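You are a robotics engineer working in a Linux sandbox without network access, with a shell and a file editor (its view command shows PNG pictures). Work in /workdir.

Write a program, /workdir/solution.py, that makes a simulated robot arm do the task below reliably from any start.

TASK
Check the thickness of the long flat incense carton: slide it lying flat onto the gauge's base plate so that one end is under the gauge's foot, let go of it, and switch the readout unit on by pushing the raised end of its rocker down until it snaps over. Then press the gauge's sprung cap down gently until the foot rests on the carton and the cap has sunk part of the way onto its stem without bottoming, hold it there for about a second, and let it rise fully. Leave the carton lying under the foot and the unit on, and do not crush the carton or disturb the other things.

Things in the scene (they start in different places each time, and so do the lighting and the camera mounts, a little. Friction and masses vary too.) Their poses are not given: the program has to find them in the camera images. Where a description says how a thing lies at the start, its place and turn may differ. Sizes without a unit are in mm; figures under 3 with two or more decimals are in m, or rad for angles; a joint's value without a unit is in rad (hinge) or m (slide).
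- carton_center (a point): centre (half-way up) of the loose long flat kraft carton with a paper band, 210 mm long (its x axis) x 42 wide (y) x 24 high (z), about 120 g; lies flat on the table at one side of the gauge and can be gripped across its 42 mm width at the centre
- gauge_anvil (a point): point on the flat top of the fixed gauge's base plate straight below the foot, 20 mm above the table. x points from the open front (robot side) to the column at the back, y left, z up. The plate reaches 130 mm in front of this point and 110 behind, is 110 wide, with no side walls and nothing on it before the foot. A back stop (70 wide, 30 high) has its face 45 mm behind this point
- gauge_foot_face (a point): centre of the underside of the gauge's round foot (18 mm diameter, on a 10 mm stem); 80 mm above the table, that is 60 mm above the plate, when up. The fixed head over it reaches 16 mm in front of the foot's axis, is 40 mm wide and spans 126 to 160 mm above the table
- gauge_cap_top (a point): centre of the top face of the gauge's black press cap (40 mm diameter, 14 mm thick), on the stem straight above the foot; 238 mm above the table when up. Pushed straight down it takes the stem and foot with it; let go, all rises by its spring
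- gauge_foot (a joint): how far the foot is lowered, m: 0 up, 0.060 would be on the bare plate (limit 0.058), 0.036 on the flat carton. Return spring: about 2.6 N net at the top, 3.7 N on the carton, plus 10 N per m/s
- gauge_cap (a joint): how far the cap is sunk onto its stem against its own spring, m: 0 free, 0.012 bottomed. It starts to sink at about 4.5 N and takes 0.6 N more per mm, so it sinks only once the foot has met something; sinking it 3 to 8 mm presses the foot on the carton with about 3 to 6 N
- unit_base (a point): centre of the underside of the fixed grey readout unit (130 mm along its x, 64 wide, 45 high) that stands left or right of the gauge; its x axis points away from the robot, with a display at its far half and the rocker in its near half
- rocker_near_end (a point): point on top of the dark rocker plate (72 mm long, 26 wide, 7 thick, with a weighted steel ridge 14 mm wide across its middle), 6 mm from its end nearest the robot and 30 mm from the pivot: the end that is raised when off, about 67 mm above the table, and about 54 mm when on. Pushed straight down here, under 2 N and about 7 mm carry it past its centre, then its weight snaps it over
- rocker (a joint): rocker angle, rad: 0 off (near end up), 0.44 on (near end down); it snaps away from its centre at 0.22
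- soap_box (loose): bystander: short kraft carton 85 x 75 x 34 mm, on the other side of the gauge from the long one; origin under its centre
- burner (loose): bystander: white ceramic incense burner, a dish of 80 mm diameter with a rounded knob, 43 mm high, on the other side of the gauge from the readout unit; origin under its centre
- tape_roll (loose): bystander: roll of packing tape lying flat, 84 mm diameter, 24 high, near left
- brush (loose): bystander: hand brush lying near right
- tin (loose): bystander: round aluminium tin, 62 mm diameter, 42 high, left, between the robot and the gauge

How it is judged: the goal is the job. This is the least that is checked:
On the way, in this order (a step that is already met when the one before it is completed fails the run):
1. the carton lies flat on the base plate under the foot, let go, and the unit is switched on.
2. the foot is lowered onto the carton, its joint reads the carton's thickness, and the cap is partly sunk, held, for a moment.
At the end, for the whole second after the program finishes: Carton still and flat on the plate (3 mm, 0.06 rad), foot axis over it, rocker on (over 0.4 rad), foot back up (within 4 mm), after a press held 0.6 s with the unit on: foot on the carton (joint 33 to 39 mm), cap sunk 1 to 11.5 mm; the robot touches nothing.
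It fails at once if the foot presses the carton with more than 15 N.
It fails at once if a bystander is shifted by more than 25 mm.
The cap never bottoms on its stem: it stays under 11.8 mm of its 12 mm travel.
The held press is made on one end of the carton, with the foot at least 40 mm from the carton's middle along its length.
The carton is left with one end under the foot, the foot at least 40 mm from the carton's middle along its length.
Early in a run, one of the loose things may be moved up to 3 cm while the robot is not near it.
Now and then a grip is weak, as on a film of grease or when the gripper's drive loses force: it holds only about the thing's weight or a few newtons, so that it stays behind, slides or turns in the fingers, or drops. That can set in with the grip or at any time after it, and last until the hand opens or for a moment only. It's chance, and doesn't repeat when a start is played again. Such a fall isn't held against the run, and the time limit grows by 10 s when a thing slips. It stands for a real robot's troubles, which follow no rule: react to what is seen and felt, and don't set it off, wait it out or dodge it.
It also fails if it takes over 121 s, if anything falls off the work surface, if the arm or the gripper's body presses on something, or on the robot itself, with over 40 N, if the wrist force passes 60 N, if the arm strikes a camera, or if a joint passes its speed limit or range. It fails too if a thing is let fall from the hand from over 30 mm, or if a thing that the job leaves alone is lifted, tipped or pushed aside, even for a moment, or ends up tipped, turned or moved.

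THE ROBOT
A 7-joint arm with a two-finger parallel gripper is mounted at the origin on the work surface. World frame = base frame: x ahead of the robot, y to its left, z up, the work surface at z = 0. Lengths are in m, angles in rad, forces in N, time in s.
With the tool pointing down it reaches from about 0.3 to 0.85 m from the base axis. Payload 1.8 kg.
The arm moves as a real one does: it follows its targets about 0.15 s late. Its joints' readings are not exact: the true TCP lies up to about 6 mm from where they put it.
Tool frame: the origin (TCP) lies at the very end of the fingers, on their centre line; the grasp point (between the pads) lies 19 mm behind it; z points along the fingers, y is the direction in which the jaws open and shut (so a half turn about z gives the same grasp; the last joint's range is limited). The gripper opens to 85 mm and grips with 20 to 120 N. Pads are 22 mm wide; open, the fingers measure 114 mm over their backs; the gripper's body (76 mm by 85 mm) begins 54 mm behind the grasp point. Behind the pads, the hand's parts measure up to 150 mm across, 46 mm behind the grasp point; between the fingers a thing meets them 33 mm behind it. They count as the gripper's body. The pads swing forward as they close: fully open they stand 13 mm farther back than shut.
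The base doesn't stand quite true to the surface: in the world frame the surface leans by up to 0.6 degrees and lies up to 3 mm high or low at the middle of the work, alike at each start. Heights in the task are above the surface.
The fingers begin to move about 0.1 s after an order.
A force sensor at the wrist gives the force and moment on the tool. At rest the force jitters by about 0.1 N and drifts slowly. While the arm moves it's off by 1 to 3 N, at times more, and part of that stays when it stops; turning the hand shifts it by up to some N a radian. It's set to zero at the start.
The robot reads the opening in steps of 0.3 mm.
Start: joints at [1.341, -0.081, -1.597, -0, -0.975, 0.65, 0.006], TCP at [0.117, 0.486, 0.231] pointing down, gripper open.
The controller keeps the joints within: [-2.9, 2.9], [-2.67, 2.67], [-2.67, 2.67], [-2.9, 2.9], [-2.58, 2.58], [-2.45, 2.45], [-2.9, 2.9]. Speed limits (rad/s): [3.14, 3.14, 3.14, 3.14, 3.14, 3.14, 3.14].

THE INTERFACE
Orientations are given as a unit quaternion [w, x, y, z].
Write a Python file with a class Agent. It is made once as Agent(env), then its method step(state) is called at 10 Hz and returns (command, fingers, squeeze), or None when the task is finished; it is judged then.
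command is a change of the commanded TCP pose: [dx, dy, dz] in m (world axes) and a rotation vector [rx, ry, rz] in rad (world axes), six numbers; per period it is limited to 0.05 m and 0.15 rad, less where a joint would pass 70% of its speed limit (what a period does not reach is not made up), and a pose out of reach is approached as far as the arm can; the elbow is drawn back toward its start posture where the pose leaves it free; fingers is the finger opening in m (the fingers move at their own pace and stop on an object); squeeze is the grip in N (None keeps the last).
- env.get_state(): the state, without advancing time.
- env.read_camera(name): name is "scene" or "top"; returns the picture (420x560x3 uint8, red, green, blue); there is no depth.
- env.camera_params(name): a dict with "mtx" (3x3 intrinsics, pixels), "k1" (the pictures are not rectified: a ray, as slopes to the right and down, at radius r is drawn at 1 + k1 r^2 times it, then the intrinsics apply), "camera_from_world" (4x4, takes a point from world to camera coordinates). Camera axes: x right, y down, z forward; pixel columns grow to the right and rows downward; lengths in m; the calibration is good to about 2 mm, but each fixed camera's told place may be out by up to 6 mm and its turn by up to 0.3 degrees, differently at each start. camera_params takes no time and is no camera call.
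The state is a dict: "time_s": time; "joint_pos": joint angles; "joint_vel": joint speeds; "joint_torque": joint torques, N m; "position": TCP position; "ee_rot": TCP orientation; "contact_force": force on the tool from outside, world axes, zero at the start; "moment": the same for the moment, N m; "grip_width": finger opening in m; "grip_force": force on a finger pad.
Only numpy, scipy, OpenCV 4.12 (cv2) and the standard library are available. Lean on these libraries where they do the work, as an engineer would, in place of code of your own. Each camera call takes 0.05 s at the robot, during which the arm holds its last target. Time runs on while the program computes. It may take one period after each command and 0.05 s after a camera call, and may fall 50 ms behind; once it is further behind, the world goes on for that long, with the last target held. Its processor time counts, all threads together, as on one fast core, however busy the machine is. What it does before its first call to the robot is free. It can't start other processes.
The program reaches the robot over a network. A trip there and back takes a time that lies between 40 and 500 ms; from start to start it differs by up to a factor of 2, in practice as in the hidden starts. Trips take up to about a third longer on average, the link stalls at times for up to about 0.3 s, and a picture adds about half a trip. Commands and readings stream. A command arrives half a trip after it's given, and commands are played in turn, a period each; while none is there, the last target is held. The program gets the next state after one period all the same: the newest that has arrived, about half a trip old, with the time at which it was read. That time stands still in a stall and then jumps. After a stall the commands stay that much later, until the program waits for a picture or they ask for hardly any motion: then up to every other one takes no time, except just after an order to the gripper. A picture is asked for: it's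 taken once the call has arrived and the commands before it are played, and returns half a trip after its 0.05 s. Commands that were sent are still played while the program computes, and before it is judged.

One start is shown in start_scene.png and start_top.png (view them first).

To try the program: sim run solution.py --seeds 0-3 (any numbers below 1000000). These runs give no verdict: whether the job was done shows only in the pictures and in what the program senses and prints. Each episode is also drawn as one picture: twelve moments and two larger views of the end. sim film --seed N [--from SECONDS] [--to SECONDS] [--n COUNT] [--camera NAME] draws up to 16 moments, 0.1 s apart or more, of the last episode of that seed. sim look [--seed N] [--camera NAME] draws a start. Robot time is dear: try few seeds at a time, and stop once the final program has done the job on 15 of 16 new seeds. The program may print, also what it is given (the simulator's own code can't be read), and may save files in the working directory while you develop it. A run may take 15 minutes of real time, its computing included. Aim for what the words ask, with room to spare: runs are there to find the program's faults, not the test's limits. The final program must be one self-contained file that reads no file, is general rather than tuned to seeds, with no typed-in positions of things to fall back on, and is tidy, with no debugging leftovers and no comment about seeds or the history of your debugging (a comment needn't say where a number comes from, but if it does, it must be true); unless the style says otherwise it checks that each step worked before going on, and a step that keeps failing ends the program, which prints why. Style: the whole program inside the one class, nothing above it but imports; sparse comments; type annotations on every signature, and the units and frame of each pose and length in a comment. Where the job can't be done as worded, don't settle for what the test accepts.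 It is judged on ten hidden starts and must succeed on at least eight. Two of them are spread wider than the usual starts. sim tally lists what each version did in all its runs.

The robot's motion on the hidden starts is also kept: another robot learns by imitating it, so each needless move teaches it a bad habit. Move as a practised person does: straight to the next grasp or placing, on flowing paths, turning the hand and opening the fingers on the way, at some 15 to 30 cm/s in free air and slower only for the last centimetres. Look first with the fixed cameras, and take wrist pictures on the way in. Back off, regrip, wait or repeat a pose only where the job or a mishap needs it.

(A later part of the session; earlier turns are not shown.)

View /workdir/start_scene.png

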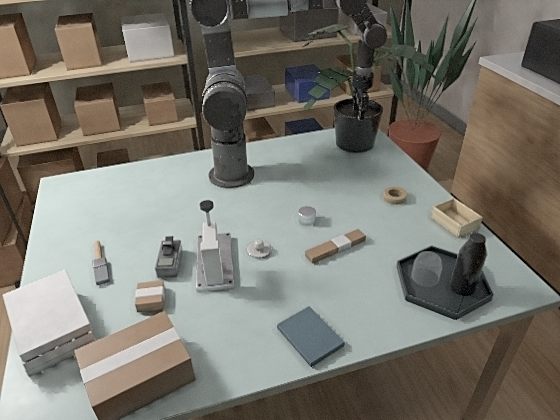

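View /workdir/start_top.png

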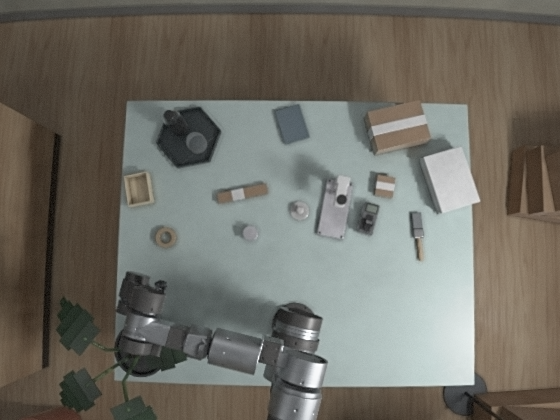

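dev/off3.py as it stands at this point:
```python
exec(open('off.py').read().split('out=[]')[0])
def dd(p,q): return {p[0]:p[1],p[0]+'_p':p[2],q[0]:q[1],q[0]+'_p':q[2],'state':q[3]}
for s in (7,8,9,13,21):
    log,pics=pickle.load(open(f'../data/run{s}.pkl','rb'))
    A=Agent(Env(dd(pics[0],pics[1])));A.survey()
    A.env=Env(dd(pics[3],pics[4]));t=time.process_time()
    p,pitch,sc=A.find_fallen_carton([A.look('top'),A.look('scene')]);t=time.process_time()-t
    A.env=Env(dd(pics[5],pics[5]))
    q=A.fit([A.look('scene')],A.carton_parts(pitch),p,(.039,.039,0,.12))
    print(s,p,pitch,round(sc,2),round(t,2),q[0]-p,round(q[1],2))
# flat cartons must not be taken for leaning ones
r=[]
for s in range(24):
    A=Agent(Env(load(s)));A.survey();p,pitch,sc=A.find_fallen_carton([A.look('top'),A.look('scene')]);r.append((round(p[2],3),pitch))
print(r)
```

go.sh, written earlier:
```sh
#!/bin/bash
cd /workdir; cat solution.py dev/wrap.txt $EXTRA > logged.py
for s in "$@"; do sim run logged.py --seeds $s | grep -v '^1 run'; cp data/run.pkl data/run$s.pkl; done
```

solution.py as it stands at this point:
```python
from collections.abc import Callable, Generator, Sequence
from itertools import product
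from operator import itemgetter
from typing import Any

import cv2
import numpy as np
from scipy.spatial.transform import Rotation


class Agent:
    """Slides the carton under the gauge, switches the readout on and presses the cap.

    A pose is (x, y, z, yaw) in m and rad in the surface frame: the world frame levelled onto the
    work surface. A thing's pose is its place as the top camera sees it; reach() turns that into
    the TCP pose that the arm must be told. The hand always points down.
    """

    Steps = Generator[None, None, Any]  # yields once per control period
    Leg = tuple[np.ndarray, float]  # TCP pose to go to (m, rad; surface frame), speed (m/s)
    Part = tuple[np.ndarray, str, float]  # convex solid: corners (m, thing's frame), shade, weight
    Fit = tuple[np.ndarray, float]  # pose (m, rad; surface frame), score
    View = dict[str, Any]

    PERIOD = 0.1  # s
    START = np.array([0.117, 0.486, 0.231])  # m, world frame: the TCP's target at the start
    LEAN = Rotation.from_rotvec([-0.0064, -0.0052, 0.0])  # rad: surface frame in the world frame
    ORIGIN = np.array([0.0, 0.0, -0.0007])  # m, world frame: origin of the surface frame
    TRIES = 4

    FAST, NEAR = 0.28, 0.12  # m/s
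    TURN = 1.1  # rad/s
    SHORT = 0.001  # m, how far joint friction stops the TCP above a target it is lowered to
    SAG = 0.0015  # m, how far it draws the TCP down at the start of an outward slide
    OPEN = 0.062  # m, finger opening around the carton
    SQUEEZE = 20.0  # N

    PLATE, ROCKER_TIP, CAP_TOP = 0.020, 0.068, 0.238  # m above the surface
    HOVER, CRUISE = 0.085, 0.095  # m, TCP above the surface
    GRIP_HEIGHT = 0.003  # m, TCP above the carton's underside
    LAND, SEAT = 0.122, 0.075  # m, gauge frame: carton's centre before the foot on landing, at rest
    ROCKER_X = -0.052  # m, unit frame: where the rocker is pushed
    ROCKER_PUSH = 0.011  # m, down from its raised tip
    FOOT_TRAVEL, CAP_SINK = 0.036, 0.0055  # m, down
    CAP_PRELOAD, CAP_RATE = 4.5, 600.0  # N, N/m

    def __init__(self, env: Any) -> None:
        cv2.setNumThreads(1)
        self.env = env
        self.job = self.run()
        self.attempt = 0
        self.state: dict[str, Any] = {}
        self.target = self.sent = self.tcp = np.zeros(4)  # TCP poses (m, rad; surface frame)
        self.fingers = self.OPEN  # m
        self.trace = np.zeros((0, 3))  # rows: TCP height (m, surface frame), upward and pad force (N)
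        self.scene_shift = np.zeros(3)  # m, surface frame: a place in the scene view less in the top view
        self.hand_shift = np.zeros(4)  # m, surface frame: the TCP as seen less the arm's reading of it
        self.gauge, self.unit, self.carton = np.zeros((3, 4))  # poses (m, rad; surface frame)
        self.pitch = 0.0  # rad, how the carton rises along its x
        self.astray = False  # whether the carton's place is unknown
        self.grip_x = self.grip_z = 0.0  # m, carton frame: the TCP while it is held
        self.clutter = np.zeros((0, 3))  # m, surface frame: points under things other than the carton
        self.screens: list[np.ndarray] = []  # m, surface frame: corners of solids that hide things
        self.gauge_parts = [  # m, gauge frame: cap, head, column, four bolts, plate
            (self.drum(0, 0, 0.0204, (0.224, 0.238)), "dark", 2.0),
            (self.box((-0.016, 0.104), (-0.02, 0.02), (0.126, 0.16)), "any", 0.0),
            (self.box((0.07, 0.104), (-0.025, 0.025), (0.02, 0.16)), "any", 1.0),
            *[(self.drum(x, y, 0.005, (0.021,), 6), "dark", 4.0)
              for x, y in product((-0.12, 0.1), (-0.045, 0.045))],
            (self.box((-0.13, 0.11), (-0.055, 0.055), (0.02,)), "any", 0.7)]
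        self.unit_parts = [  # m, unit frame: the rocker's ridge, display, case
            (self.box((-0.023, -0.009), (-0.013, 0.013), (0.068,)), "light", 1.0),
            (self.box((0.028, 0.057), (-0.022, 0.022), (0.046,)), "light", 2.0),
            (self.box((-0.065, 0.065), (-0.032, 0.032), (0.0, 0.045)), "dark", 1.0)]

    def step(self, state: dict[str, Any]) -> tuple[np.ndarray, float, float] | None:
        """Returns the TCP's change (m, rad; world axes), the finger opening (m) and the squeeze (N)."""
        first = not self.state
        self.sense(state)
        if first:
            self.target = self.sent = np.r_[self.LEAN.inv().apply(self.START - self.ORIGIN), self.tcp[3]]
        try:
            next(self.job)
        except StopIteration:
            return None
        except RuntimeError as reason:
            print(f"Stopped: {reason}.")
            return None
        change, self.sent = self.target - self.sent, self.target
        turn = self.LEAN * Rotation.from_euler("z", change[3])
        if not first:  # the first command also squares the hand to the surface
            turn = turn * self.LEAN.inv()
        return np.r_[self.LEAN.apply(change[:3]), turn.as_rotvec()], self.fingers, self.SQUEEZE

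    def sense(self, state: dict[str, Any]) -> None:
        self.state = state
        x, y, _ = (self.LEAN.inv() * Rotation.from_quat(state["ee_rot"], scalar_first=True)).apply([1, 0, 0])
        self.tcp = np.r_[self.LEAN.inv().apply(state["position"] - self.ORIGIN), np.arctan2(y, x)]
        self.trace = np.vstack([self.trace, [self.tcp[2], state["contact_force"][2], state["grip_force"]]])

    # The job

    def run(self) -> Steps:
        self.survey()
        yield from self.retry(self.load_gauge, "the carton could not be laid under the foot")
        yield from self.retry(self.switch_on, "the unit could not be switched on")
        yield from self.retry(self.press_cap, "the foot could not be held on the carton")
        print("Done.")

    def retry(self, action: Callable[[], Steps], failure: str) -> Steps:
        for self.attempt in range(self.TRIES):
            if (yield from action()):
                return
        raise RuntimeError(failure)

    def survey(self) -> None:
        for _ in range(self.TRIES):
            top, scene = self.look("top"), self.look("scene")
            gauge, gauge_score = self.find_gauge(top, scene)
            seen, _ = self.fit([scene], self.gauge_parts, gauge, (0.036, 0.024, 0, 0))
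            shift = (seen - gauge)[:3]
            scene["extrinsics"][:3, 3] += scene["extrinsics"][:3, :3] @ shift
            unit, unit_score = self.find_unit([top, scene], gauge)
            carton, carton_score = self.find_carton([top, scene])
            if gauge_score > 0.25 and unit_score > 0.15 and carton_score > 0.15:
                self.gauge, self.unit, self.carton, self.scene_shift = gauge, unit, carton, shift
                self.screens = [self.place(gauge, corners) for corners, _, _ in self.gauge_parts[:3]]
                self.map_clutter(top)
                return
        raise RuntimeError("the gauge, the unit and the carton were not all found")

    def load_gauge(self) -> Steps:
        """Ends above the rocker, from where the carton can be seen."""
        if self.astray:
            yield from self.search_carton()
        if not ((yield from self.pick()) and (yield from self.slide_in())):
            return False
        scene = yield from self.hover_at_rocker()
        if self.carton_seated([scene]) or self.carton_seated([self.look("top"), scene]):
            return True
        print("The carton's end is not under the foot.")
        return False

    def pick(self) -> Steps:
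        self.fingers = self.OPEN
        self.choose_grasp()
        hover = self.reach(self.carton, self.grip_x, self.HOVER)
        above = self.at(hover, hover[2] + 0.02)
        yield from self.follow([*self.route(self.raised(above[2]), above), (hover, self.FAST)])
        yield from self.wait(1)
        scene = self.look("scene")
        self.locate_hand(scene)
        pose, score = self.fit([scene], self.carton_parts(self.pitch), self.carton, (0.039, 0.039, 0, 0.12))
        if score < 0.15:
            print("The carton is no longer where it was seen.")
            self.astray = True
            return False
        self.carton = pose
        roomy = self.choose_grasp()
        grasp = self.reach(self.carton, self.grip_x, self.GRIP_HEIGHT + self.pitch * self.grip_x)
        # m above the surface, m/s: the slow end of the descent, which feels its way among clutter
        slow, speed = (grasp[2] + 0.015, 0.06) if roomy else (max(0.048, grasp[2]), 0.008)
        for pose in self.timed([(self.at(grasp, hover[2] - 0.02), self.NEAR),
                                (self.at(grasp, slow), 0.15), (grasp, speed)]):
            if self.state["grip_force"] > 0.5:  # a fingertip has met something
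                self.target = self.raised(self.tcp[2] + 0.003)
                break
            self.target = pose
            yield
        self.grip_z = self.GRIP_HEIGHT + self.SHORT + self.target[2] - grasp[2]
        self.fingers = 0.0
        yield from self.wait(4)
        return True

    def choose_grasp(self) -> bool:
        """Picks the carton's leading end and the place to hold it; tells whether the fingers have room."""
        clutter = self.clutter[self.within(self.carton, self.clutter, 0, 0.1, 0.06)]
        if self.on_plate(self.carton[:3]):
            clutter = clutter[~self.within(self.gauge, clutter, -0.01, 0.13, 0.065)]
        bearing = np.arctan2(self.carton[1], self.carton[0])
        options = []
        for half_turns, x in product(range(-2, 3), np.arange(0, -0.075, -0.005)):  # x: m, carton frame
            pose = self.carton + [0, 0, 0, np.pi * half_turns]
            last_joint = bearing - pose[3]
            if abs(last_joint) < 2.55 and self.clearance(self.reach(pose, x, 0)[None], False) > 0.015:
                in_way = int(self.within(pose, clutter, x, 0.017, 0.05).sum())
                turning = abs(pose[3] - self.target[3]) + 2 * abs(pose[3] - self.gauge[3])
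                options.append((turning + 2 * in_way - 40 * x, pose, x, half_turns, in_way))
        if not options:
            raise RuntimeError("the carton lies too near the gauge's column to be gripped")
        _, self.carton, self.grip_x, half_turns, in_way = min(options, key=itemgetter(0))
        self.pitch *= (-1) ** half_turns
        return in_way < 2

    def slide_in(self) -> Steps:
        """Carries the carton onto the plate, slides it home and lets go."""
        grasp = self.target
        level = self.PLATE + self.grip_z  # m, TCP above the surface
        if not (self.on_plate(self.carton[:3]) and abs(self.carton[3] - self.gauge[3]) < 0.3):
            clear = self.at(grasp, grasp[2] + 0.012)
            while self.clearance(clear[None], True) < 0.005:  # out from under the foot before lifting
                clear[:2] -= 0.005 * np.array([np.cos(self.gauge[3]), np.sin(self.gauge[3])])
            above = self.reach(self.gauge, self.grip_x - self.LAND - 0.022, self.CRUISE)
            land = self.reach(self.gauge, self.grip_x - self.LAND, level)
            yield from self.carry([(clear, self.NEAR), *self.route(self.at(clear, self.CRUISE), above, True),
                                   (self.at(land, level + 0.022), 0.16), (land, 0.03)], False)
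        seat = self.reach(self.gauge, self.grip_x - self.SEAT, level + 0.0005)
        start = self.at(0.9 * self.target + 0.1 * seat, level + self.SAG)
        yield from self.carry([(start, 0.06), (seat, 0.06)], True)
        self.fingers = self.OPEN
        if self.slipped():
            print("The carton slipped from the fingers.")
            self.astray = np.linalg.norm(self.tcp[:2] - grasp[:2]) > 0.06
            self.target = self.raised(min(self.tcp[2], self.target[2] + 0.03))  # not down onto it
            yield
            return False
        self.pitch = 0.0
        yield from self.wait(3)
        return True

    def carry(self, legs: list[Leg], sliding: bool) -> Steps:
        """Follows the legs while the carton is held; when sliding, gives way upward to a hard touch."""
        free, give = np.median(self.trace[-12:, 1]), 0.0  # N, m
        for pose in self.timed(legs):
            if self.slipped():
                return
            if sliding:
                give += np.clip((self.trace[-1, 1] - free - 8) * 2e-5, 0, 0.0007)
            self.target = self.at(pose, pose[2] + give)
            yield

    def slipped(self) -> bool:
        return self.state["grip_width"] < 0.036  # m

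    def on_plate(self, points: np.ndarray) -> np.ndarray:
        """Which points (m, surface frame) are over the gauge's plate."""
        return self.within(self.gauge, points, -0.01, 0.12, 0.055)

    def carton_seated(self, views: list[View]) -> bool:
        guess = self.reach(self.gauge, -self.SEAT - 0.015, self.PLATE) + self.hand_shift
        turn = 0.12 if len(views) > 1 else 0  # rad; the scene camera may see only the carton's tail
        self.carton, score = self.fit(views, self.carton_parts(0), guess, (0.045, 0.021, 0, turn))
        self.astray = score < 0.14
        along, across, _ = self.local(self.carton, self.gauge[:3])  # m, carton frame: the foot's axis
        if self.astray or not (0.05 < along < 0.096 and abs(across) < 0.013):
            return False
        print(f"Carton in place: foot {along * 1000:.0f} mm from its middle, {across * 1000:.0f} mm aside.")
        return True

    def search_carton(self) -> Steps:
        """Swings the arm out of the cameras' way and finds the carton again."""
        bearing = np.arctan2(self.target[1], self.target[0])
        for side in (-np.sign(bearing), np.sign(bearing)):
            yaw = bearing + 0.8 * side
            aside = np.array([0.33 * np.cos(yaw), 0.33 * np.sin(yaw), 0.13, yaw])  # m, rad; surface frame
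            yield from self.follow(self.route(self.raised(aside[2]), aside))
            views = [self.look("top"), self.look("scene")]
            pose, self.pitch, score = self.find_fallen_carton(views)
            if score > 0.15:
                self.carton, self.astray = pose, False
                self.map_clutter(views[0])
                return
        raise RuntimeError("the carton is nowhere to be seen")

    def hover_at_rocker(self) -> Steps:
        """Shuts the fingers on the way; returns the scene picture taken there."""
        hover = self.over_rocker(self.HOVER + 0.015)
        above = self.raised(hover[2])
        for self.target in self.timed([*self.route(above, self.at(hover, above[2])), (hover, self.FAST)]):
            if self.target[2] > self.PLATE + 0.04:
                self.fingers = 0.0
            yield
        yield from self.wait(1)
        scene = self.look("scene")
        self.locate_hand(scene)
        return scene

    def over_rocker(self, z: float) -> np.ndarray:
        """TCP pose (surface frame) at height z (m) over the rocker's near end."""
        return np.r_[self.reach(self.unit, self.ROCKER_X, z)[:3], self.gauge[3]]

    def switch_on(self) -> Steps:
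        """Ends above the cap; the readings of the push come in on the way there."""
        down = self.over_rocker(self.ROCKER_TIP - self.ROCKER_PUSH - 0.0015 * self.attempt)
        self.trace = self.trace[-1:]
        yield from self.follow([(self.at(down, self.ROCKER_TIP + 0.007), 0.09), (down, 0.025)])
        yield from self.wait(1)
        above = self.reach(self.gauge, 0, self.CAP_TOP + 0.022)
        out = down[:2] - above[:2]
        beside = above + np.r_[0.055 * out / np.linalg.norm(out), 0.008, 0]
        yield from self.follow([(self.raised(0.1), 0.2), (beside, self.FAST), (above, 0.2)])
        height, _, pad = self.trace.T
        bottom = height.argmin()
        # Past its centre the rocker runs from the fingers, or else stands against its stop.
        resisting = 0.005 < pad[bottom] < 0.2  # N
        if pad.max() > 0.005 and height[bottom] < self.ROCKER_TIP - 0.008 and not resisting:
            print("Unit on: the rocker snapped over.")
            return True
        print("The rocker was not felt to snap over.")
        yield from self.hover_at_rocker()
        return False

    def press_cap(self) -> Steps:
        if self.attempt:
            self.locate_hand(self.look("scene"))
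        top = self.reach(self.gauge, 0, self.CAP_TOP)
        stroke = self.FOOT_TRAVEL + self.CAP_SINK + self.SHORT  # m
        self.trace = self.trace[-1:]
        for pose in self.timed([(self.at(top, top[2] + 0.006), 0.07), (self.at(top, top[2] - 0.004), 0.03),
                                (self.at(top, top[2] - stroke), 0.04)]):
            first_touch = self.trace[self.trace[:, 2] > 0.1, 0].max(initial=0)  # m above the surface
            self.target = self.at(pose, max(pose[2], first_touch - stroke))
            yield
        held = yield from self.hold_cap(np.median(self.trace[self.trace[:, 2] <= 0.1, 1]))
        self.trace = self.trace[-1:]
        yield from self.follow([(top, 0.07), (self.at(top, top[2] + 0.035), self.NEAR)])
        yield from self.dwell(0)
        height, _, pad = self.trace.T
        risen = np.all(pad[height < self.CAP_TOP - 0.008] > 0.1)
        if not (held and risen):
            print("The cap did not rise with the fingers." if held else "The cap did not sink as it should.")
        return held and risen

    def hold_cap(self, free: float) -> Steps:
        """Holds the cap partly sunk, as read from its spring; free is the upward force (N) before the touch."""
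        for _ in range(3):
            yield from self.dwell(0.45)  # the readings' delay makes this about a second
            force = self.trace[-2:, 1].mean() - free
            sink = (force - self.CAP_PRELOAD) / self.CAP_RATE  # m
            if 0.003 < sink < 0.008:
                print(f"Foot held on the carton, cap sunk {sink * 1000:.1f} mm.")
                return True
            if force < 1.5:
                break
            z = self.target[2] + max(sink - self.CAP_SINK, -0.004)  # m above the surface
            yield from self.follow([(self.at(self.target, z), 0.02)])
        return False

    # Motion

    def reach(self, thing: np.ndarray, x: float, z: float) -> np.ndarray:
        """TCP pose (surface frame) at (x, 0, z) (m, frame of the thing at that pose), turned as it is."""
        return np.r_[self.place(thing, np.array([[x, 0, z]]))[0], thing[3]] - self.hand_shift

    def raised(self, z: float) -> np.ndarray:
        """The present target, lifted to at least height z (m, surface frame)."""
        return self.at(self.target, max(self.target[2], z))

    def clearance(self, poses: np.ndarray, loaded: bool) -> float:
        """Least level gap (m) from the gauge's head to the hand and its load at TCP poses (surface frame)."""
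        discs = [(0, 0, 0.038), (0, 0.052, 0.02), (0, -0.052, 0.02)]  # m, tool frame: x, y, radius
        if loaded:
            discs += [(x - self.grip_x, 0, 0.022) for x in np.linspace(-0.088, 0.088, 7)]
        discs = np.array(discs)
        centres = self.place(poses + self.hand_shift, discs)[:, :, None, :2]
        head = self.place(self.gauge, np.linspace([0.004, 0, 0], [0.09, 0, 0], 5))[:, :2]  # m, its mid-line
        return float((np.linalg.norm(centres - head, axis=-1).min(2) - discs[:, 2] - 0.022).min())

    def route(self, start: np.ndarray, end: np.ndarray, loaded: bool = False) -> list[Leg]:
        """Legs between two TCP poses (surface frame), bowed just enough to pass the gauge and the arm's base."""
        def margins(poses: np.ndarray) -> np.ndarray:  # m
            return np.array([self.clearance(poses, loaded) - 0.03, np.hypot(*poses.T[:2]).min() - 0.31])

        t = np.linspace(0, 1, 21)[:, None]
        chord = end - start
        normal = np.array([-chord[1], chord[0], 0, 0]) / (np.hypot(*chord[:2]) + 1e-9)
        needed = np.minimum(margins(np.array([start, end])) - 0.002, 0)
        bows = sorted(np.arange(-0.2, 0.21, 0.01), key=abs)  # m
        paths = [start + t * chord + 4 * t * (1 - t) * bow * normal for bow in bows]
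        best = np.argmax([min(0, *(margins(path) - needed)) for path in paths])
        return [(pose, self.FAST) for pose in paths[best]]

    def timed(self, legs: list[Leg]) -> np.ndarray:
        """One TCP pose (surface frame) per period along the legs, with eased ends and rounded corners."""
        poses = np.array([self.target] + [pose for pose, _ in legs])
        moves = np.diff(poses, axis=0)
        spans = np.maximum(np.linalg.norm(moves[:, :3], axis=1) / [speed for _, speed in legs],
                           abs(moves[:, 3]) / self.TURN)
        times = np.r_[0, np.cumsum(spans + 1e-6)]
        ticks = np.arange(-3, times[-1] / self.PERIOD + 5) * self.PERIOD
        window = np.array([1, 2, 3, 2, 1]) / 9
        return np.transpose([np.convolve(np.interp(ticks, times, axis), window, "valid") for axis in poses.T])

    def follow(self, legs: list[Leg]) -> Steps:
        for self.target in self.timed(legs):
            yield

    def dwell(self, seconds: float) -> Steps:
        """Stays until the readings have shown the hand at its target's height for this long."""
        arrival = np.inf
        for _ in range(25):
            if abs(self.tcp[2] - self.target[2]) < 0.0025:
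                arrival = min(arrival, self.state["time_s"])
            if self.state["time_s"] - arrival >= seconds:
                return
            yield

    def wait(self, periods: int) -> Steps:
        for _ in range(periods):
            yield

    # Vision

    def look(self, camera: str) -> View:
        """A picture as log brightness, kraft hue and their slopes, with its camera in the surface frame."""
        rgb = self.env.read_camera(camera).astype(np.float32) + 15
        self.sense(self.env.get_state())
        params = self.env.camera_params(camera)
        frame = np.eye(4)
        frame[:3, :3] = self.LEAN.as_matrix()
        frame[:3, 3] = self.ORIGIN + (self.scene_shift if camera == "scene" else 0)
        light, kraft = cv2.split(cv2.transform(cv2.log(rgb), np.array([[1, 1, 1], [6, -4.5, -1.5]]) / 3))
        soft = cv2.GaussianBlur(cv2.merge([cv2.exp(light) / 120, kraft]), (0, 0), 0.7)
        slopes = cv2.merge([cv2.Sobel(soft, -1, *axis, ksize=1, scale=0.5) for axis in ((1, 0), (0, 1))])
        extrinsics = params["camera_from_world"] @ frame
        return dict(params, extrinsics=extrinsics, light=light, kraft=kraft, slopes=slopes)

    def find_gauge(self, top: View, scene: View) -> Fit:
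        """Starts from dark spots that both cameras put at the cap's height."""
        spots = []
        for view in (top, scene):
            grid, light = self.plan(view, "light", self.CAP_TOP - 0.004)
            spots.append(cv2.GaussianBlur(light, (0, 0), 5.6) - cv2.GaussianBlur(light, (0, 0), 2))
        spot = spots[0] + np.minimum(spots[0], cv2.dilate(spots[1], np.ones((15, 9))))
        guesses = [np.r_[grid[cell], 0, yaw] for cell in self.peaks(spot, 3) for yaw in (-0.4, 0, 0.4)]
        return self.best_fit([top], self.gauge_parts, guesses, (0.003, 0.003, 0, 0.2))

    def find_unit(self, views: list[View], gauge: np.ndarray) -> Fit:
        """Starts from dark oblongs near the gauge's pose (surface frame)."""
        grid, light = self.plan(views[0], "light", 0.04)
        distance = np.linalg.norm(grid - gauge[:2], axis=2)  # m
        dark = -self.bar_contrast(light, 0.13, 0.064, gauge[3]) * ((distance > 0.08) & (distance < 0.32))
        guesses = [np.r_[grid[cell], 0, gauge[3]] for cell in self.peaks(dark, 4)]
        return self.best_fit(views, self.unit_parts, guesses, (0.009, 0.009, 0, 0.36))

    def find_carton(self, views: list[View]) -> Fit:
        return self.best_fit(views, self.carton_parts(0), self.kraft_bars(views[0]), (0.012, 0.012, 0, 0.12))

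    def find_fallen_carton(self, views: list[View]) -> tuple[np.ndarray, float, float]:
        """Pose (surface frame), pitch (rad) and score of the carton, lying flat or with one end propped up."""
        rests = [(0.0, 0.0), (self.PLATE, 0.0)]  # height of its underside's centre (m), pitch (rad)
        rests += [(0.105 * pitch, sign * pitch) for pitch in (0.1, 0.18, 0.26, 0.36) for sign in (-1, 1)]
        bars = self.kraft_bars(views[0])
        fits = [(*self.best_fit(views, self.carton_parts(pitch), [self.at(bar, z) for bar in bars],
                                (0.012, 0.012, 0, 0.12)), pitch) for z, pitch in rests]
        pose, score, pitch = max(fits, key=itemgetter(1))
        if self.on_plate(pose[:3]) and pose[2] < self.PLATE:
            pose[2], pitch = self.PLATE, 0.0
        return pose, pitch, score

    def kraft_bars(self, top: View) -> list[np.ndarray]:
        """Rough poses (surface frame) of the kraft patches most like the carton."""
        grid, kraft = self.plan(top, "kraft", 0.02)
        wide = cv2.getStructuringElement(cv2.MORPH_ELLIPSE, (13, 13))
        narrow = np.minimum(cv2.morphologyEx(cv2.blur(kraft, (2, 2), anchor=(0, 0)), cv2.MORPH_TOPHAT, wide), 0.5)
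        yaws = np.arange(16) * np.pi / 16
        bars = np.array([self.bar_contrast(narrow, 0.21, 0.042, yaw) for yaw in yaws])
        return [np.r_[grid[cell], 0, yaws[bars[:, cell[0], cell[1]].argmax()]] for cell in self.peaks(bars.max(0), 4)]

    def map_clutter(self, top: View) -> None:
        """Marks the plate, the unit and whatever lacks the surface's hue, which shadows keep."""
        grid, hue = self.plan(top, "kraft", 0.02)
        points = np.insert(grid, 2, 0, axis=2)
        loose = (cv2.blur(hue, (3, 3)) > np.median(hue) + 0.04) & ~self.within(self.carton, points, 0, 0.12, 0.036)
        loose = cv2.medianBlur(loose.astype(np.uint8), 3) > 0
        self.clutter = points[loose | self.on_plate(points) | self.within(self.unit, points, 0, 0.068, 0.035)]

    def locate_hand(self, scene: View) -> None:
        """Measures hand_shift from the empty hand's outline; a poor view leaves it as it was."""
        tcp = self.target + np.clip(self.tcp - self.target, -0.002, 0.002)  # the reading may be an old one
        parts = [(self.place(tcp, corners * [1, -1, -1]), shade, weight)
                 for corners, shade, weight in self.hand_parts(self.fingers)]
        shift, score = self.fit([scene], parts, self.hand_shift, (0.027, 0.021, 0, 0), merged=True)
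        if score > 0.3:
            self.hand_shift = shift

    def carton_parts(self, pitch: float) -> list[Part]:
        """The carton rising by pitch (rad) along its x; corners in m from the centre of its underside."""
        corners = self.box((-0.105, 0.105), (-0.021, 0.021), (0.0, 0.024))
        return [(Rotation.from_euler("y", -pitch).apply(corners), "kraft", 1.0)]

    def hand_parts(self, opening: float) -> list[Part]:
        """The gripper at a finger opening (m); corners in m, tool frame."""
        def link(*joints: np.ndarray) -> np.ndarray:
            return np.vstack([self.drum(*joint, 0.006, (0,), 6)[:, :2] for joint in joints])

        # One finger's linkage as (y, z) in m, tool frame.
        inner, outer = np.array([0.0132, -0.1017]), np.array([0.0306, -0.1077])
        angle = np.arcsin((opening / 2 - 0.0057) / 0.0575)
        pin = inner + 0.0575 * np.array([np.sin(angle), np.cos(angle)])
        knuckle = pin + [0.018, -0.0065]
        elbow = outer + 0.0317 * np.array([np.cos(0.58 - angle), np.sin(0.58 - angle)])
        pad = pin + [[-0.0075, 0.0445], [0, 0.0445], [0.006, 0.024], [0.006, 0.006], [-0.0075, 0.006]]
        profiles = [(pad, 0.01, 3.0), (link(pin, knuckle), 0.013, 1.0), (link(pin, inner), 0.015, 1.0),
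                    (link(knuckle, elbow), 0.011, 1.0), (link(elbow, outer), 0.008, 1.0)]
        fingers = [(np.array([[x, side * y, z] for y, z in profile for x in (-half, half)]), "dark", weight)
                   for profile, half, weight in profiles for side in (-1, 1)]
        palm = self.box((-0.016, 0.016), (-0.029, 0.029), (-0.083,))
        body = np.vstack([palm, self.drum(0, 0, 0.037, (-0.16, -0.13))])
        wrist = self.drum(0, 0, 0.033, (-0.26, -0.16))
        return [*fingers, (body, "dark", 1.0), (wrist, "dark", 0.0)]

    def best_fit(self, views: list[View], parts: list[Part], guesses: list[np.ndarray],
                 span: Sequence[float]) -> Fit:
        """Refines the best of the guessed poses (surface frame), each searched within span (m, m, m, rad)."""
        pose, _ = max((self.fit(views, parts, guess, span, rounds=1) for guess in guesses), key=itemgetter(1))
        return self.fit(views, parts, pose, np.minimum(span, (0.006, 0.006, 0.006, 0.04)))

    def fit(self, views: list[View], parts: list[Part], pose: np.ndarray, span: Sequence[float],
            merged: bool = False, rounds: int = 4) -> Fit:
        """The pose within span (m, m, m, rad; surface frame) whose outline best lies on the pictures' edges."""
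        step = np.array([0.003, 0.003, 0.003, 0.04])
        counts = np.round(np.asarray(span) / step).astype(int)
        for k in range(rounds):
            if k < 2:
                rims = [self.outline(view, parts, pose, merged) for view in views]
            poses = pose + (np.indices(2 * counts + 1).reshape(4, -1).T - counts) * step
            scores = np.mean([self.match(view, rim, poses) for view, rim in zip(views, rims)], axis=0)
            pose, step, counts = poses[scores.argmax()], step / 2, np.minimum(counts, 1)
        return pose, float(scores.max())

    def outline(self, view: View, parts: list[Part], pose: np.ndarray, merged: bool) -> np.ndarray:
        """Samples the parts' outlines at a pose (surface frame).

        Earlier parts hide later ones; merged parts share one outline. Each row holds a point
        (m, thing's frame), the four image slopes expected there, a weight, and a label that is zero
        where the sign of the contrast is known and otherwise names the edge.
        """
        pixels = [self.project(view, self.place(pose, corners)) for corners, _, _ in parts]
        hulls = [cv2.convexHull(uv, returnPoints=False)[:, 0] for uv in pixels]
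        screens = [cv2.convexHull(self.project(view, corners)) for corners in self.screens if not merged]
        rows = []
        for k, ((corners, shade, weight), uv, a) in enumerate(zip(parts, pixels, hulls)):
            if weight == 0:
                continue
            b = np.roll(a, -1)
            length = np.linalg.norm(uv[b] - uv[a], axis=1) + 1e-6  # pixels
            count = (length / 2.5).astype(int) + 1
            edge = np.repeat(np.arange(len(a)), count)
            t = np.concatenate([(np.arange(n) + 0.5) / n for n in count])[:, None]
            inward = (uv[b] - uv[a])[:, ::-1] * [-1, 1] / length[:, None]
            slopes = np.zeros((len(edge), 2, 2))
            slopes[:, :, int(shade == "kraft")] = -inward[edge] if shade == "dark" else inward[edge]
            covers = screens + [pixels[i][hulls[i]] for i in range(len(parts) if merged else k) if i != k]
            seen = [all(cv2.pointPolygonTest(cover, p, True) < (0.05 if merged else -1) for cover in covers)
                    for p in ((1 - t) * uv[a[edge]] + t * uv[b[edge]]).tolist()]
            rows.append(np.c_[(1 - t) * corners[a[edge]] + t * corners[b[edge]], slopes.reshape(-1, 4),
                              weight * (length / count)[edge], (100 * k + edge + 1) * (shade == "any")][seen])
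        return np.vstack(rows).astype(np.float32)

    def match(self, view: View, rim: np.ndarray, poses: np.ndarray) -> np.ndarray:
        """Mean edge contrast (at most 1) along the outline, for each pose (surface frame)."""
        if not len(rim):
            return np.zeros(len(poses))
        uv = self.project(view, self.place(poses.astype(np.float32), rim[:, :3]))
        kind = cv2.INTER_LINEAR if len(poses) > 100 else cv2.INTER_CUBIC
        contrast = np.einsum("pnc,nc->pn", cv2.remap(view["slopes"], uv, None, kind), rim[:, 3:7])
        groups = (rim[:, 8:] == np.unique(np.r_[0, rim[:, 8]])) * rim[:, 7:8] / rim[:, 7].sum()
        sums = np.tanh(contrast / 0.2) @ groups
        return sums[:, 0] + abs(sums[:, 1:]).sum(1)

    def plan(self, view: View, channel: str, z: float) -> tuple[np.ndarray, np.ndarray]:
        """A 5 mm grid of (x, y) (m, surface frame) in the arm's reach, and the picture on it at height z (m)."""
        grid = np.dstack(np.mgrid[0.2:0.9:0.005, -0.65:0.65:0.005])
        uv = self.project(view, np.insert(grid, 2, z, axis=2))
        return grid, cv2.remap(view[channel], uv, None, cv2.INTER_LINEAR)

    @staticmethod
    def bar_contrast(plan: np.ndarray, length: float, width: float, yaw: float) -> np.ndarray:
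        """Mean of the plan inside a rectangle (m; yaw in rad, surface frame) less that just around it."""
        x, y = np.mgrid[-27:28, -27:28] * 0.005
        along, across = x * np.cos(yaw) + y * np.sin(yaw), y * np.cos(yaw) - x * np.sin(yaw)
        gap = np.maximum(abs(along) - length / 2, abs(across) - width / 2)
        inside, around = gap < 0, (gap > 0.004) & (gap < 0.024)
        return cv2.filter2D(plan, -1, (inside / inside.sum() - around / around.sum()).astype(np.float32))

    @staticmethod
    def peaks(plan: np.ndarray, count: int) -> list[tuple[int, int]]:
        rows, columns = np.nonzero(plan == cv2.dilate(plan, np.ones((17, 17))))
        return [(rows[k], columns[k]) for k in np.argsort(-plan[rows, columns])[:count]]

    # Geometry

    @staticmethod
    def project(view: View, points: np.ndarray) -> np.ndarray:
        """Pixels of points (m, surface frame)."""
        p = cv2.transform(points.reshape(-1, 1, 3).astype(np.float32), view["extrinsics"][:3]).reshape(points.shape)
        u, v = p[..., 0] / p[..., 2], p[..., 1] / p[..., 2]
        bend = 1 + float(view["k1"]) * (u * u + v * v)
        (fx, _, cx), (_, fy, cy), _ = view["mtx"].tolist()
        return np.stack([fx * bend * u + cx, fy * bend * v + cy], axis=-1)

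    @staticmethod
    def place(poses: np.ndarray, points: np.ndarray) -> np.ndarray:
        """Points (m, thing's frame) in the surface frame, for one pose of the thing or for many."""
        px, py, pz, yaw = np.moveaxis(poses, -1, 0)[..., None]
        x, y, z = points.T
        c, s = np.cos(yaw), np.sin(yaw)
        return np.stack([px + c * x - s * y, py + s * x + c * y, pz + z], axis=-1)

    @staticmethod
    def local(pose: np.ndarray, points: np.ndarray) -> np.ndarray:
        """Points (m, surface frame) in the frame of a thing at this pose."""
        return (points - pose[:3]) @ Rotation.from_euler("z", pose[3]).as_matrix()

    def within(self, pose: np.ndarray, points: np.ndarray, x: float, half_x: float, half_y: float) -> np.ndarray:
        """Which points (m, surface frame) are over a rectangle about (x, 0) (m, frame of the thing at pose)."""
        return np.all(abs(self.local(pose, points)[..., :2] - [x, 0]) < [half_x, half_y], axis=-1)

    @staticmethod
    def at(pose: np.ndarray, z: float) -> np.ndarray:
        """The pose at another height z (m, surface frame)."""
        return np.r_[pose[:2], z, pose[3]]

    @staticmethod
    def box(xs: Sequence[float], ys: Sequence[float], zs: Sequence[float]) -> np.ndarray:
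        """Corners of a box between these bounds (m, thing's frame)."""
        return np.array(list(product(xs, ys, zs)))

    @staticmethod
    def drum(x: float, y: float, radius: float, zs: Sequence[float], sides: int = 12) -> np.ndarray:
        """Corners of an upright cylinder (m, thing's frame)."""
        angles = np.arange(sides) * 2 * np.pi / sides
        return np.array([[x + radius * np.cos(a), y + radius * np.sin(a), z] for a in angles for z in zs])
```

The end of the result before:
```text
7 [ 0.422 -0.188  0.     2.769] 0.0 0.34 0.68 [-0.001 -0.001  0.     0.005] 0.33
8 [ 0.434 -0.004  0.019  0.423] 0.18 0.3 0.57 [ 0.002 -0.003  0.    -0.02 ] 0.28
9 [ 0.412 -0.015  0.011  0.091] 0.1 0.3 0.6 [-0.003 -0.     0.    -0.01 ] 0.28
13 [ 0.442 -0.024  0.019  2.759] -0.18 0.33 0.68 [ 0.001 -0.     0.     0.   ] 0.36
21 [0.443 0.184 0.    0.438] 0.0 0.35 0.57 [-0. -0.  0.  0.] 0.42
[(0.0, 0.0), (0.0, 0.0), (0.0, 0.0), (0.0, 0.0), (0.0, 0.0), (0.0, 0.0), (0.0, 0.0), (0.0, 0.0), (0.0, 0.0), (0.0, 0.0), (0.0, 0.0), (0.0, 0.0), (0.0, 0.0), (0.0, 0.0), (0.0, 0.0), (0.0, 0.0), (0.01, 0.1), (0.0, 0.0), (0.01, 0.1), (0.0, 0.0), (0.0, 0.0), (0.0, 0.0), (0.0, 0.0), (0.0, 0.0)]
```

```bash
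cd /workdir; python - <<'E'
s=open('solution.py').read()
s=s.replace('''        pose, score, pitch = max(fits, key=itemgetter(1))
''','''        supported = [fit for fit in fits if fit[0][2] == 0 or self.within(fit[0], self.clutter, 0, 0.105, 0.025).any()]
        pose, score, pitch = max(supported, key=itemgetter(1))
''')
open('solution.py','w').write(s)
E
cd dev; python off3.py; cd ..; EXTRA=dev/mis_late.txt dev/go.sh 8; sim run solution.py --seeds 100-103
```

```text
7 [ 0.422 -0.188  0.     2.769] 0.0 0.34 0.67 [-0.001 -0.001  0.     0.005] 0.33
8 [ 0.434 -0.004  0.019  0.423] 0.18 0.3 0.65 [ 0.002 -0.003  0.    -0.02 ] 0.28
9 [ 0.412 -0.015  0.011  0.091] 0.1 0.3 0.45 [-0.003 -0.     0.    -0.01 ] 0.28
13 [ 0.442 -0.024  0.019  2.759] -0.18 0.33 0.6 [ 0.001 -0.     0.     0.   ] 0.36
21 [0.443 0.184 0.    0.438] 0.0 0.35 0.63 [-0. -0.  0.  0.] 0.42
[(0.0, 0.0), (0.0, 0.0), (0.0, 0.0), (0.0, 0.0), (0.0, 0.0), (0.0, 0.0), (0.0, 0.0), (0.0, 0.0), (0.0, 0.0), (0.0, 0.0), (0.0, 0.0), (0.0, 0.0), (0.0, 0.0), (0.0, 0.0), (0.0, 0.0), (0.0, 0.0), (0.0, 0.0), (0.0, 0.0), (0.0, 0.0), (0.0, 0.0), (0.0, 0.0), (0.0, 0.0), (0.0, 0.0), (0.0, 0.0)]
seed 8: ran (31.81 s, 0.23 s of it while the program computed)
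  peaks (forces smoothed over 0.04 s; joint_speed as a share of its limit): {'wrist_N': 7.6, 'joint_speed': 0.45}
  printed:
    0.8 survey [ 0.5793 -0.0081  0.      0.165 ] [ 0.5765 -0.1525  0.      0.155 ] [ 0.4584 -0.2681  0.      1.8021] [ 0.0143 -0.0008  0.    ]
    5.2 fit hand 1 from [0. 0. 0. 0.] by [-0.009   0.0034  0.      0.    ] 0.8878
    5.2 fit kraft 1 from [ 0.4584 -0.2681  0.      1.8021] by [ 0.0124  0.0026  0.     -0.01  ] 0.2583
    The carton slipped from the fingers.
    12.6 fit kraft 2 from [ 0.428  -0.007   0.      0.3527] by [0.0004 0.0019 0.     0.015 ] 0.2656
    12.6 fit kraft 2 from [ 0.431  -0.007   0.02    0.4327] by [ 0.0008 -0.0007  0.     -0.01  ] 0.2299
    12.6 fit kraft 2 from [ 0.428  -0.007   0.0105  0.3927] by [0.0011 0.     0.     0.01  ] 0.2231
    12.6 fit kraft 2 from [ 0.428  -0.004   0.0105  0.3927] by [ 0.0015 -0.0004  0.     -0.01  ] 0.2997
    12.6 fit kraft 2 from [ 0.425  -0.007   0.0189  0.3527] by [0.0011 0.0008 0.     0.02  ] 0.1937
    12.6 fit kraft 2 from [ 0.431  -0.007   0.0189  0.3527] by [0.0004 0.0015 0.     0.02  ] 0.2996
    12.6 fit kraft 2 from [ 0.425  -0.007   0.0273  0.3527] by [0.0004 0.0011 0.     0.005 ] 0.1896
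    12.6 fit kraft 2 from [ 0.431  -0.007   0.0273  0.3927] by [0.0007 0.0015 0.     0.    ] 0.2862
    12.6 fit kraft 2 from [ 0.422  -0.007   0.0378  0.3527] by [ 0.0011  0.0004  0.     -0.005 ] 0.1817
    12.6 fit kraft 2 from [ 0.431  -0.004   0.0378  0.3927] by [ 0.0004 -0.0004  0.      0.01  ] 0.2501
    12.6 grasp [ 0.4295 -0.0044  0.0105  0.3827] 0.1 -0.01 True
    15.0 fit hand 1 from [-0.009   0.0034  0.      0.    ] by [ 0.0041 -0.0041  0.      0.    ] 0.6915
    15.0 fit kraft 1 from [ 0.4295 -0.0044  0.0105  0.3827] by [0.0004 0.0023 0.     0.025 ] 0.2962
    15.0 grasp [ 0.4299 -0.0021  0.0105  0.4077] 0.1 -0.015 True
    22.0 fit hand 1 from [-0.0049 -0.0008  0.      0.    ] by [-0.0019  0.0026  0.      0.    ] 0.8806
    22.0 fit kraft 1 from [ 0.4905 -0.0229  0.02    0.165 ] by [0.0135 0.0008 0.     0.    ] 0.2746
    Carton in place: foot 77 mm from its middle, 1 mm aside.
    22.0 seated True [0.0766 0.0015]
    Unit on: the rocker snapped over.
    Foot held on the carton, cap sunk 4.9 mm.
    Done.
    29.9 end grip 0.0 slideF -0.3504 rocker low 0.0574 [(66.1, 0.14), (63.4, 0.06), (61.2, 0.02)] cap z 0.1967 pad 3.7074 n 9
    scores [('dark', 0.53), ('dark', 0.65), ('light', 0.38), ('kraft', 0.3)]
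seed 8 drawn, picture: /workdir/pics/film_46_8.png
seed 100: ran (20.39 s, 0.15 s of it while the program computed)
  peaks (forces smoothed over 0.04 s; joint_speed as a share of its limit): {'wrist_N': 43.36, 'joint_speed': 0.27}
  printed:
    Carton in place: foot 78 mm from its middle, -0 mm aside.
    Unit on: the rocker snapped over.
    Foot held on the carton, cap sunk 5.1 mm.
    Done.
seed 101: ran (21.51 s, 0.16 s of it while the program computed)
  peaks (forces smoothed over 0.04 s; joint_speed as a share of its limit): {'wrist_N': 13.02, 'joint_speed': 0.31}
  printed:
    Carton in place: foot 73 mm from its middle, 1 mm aside.
    Unit on: the rocker snapped over.
    Foot held on the carton, cap sunk 5.1 mm.
    Done.
seed 102: ran (20.76 s, 0.06 s of it while the program computed)
  peaks (forces smoothed over 0.04 s; joint_speed as a share of its limit): {'wrist_N': 12.86, 'joint_speed': 0.23}
  printed:
    Carton in place: foot 77 mm from its middle, -4 mm aside.
    Unit on: the rocker snapped over.
    Foot held on the carton, cap sunk 5.0 mm.
    Done.
seed 103: ran (21.85 s, 0.13 s of it while the program computed)
  peaks (forces smoothed over 0.04 s; joint_speed as a share of its limit): {'wrist_N': 12.53, 'joint_speed': 0.25}
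  printed:
    Carton in place: foot 66 mm from its middle, -3 mm aside.
    Unit on: the rocker snapped over.
    Foot held on the carton, cap sunk 5.1 mm.
    Done.
seed 100 drawn, picture: /workdir/pics/film_50_100.png
seed 101 drawn, picture: /workdir/pics/film_50_101.png
seed 102 drawn, picture: /workdir/pics/film_50_102.png
seed 103 drawn, picture: /workdir/pics/film_50_103.png
4 run
```

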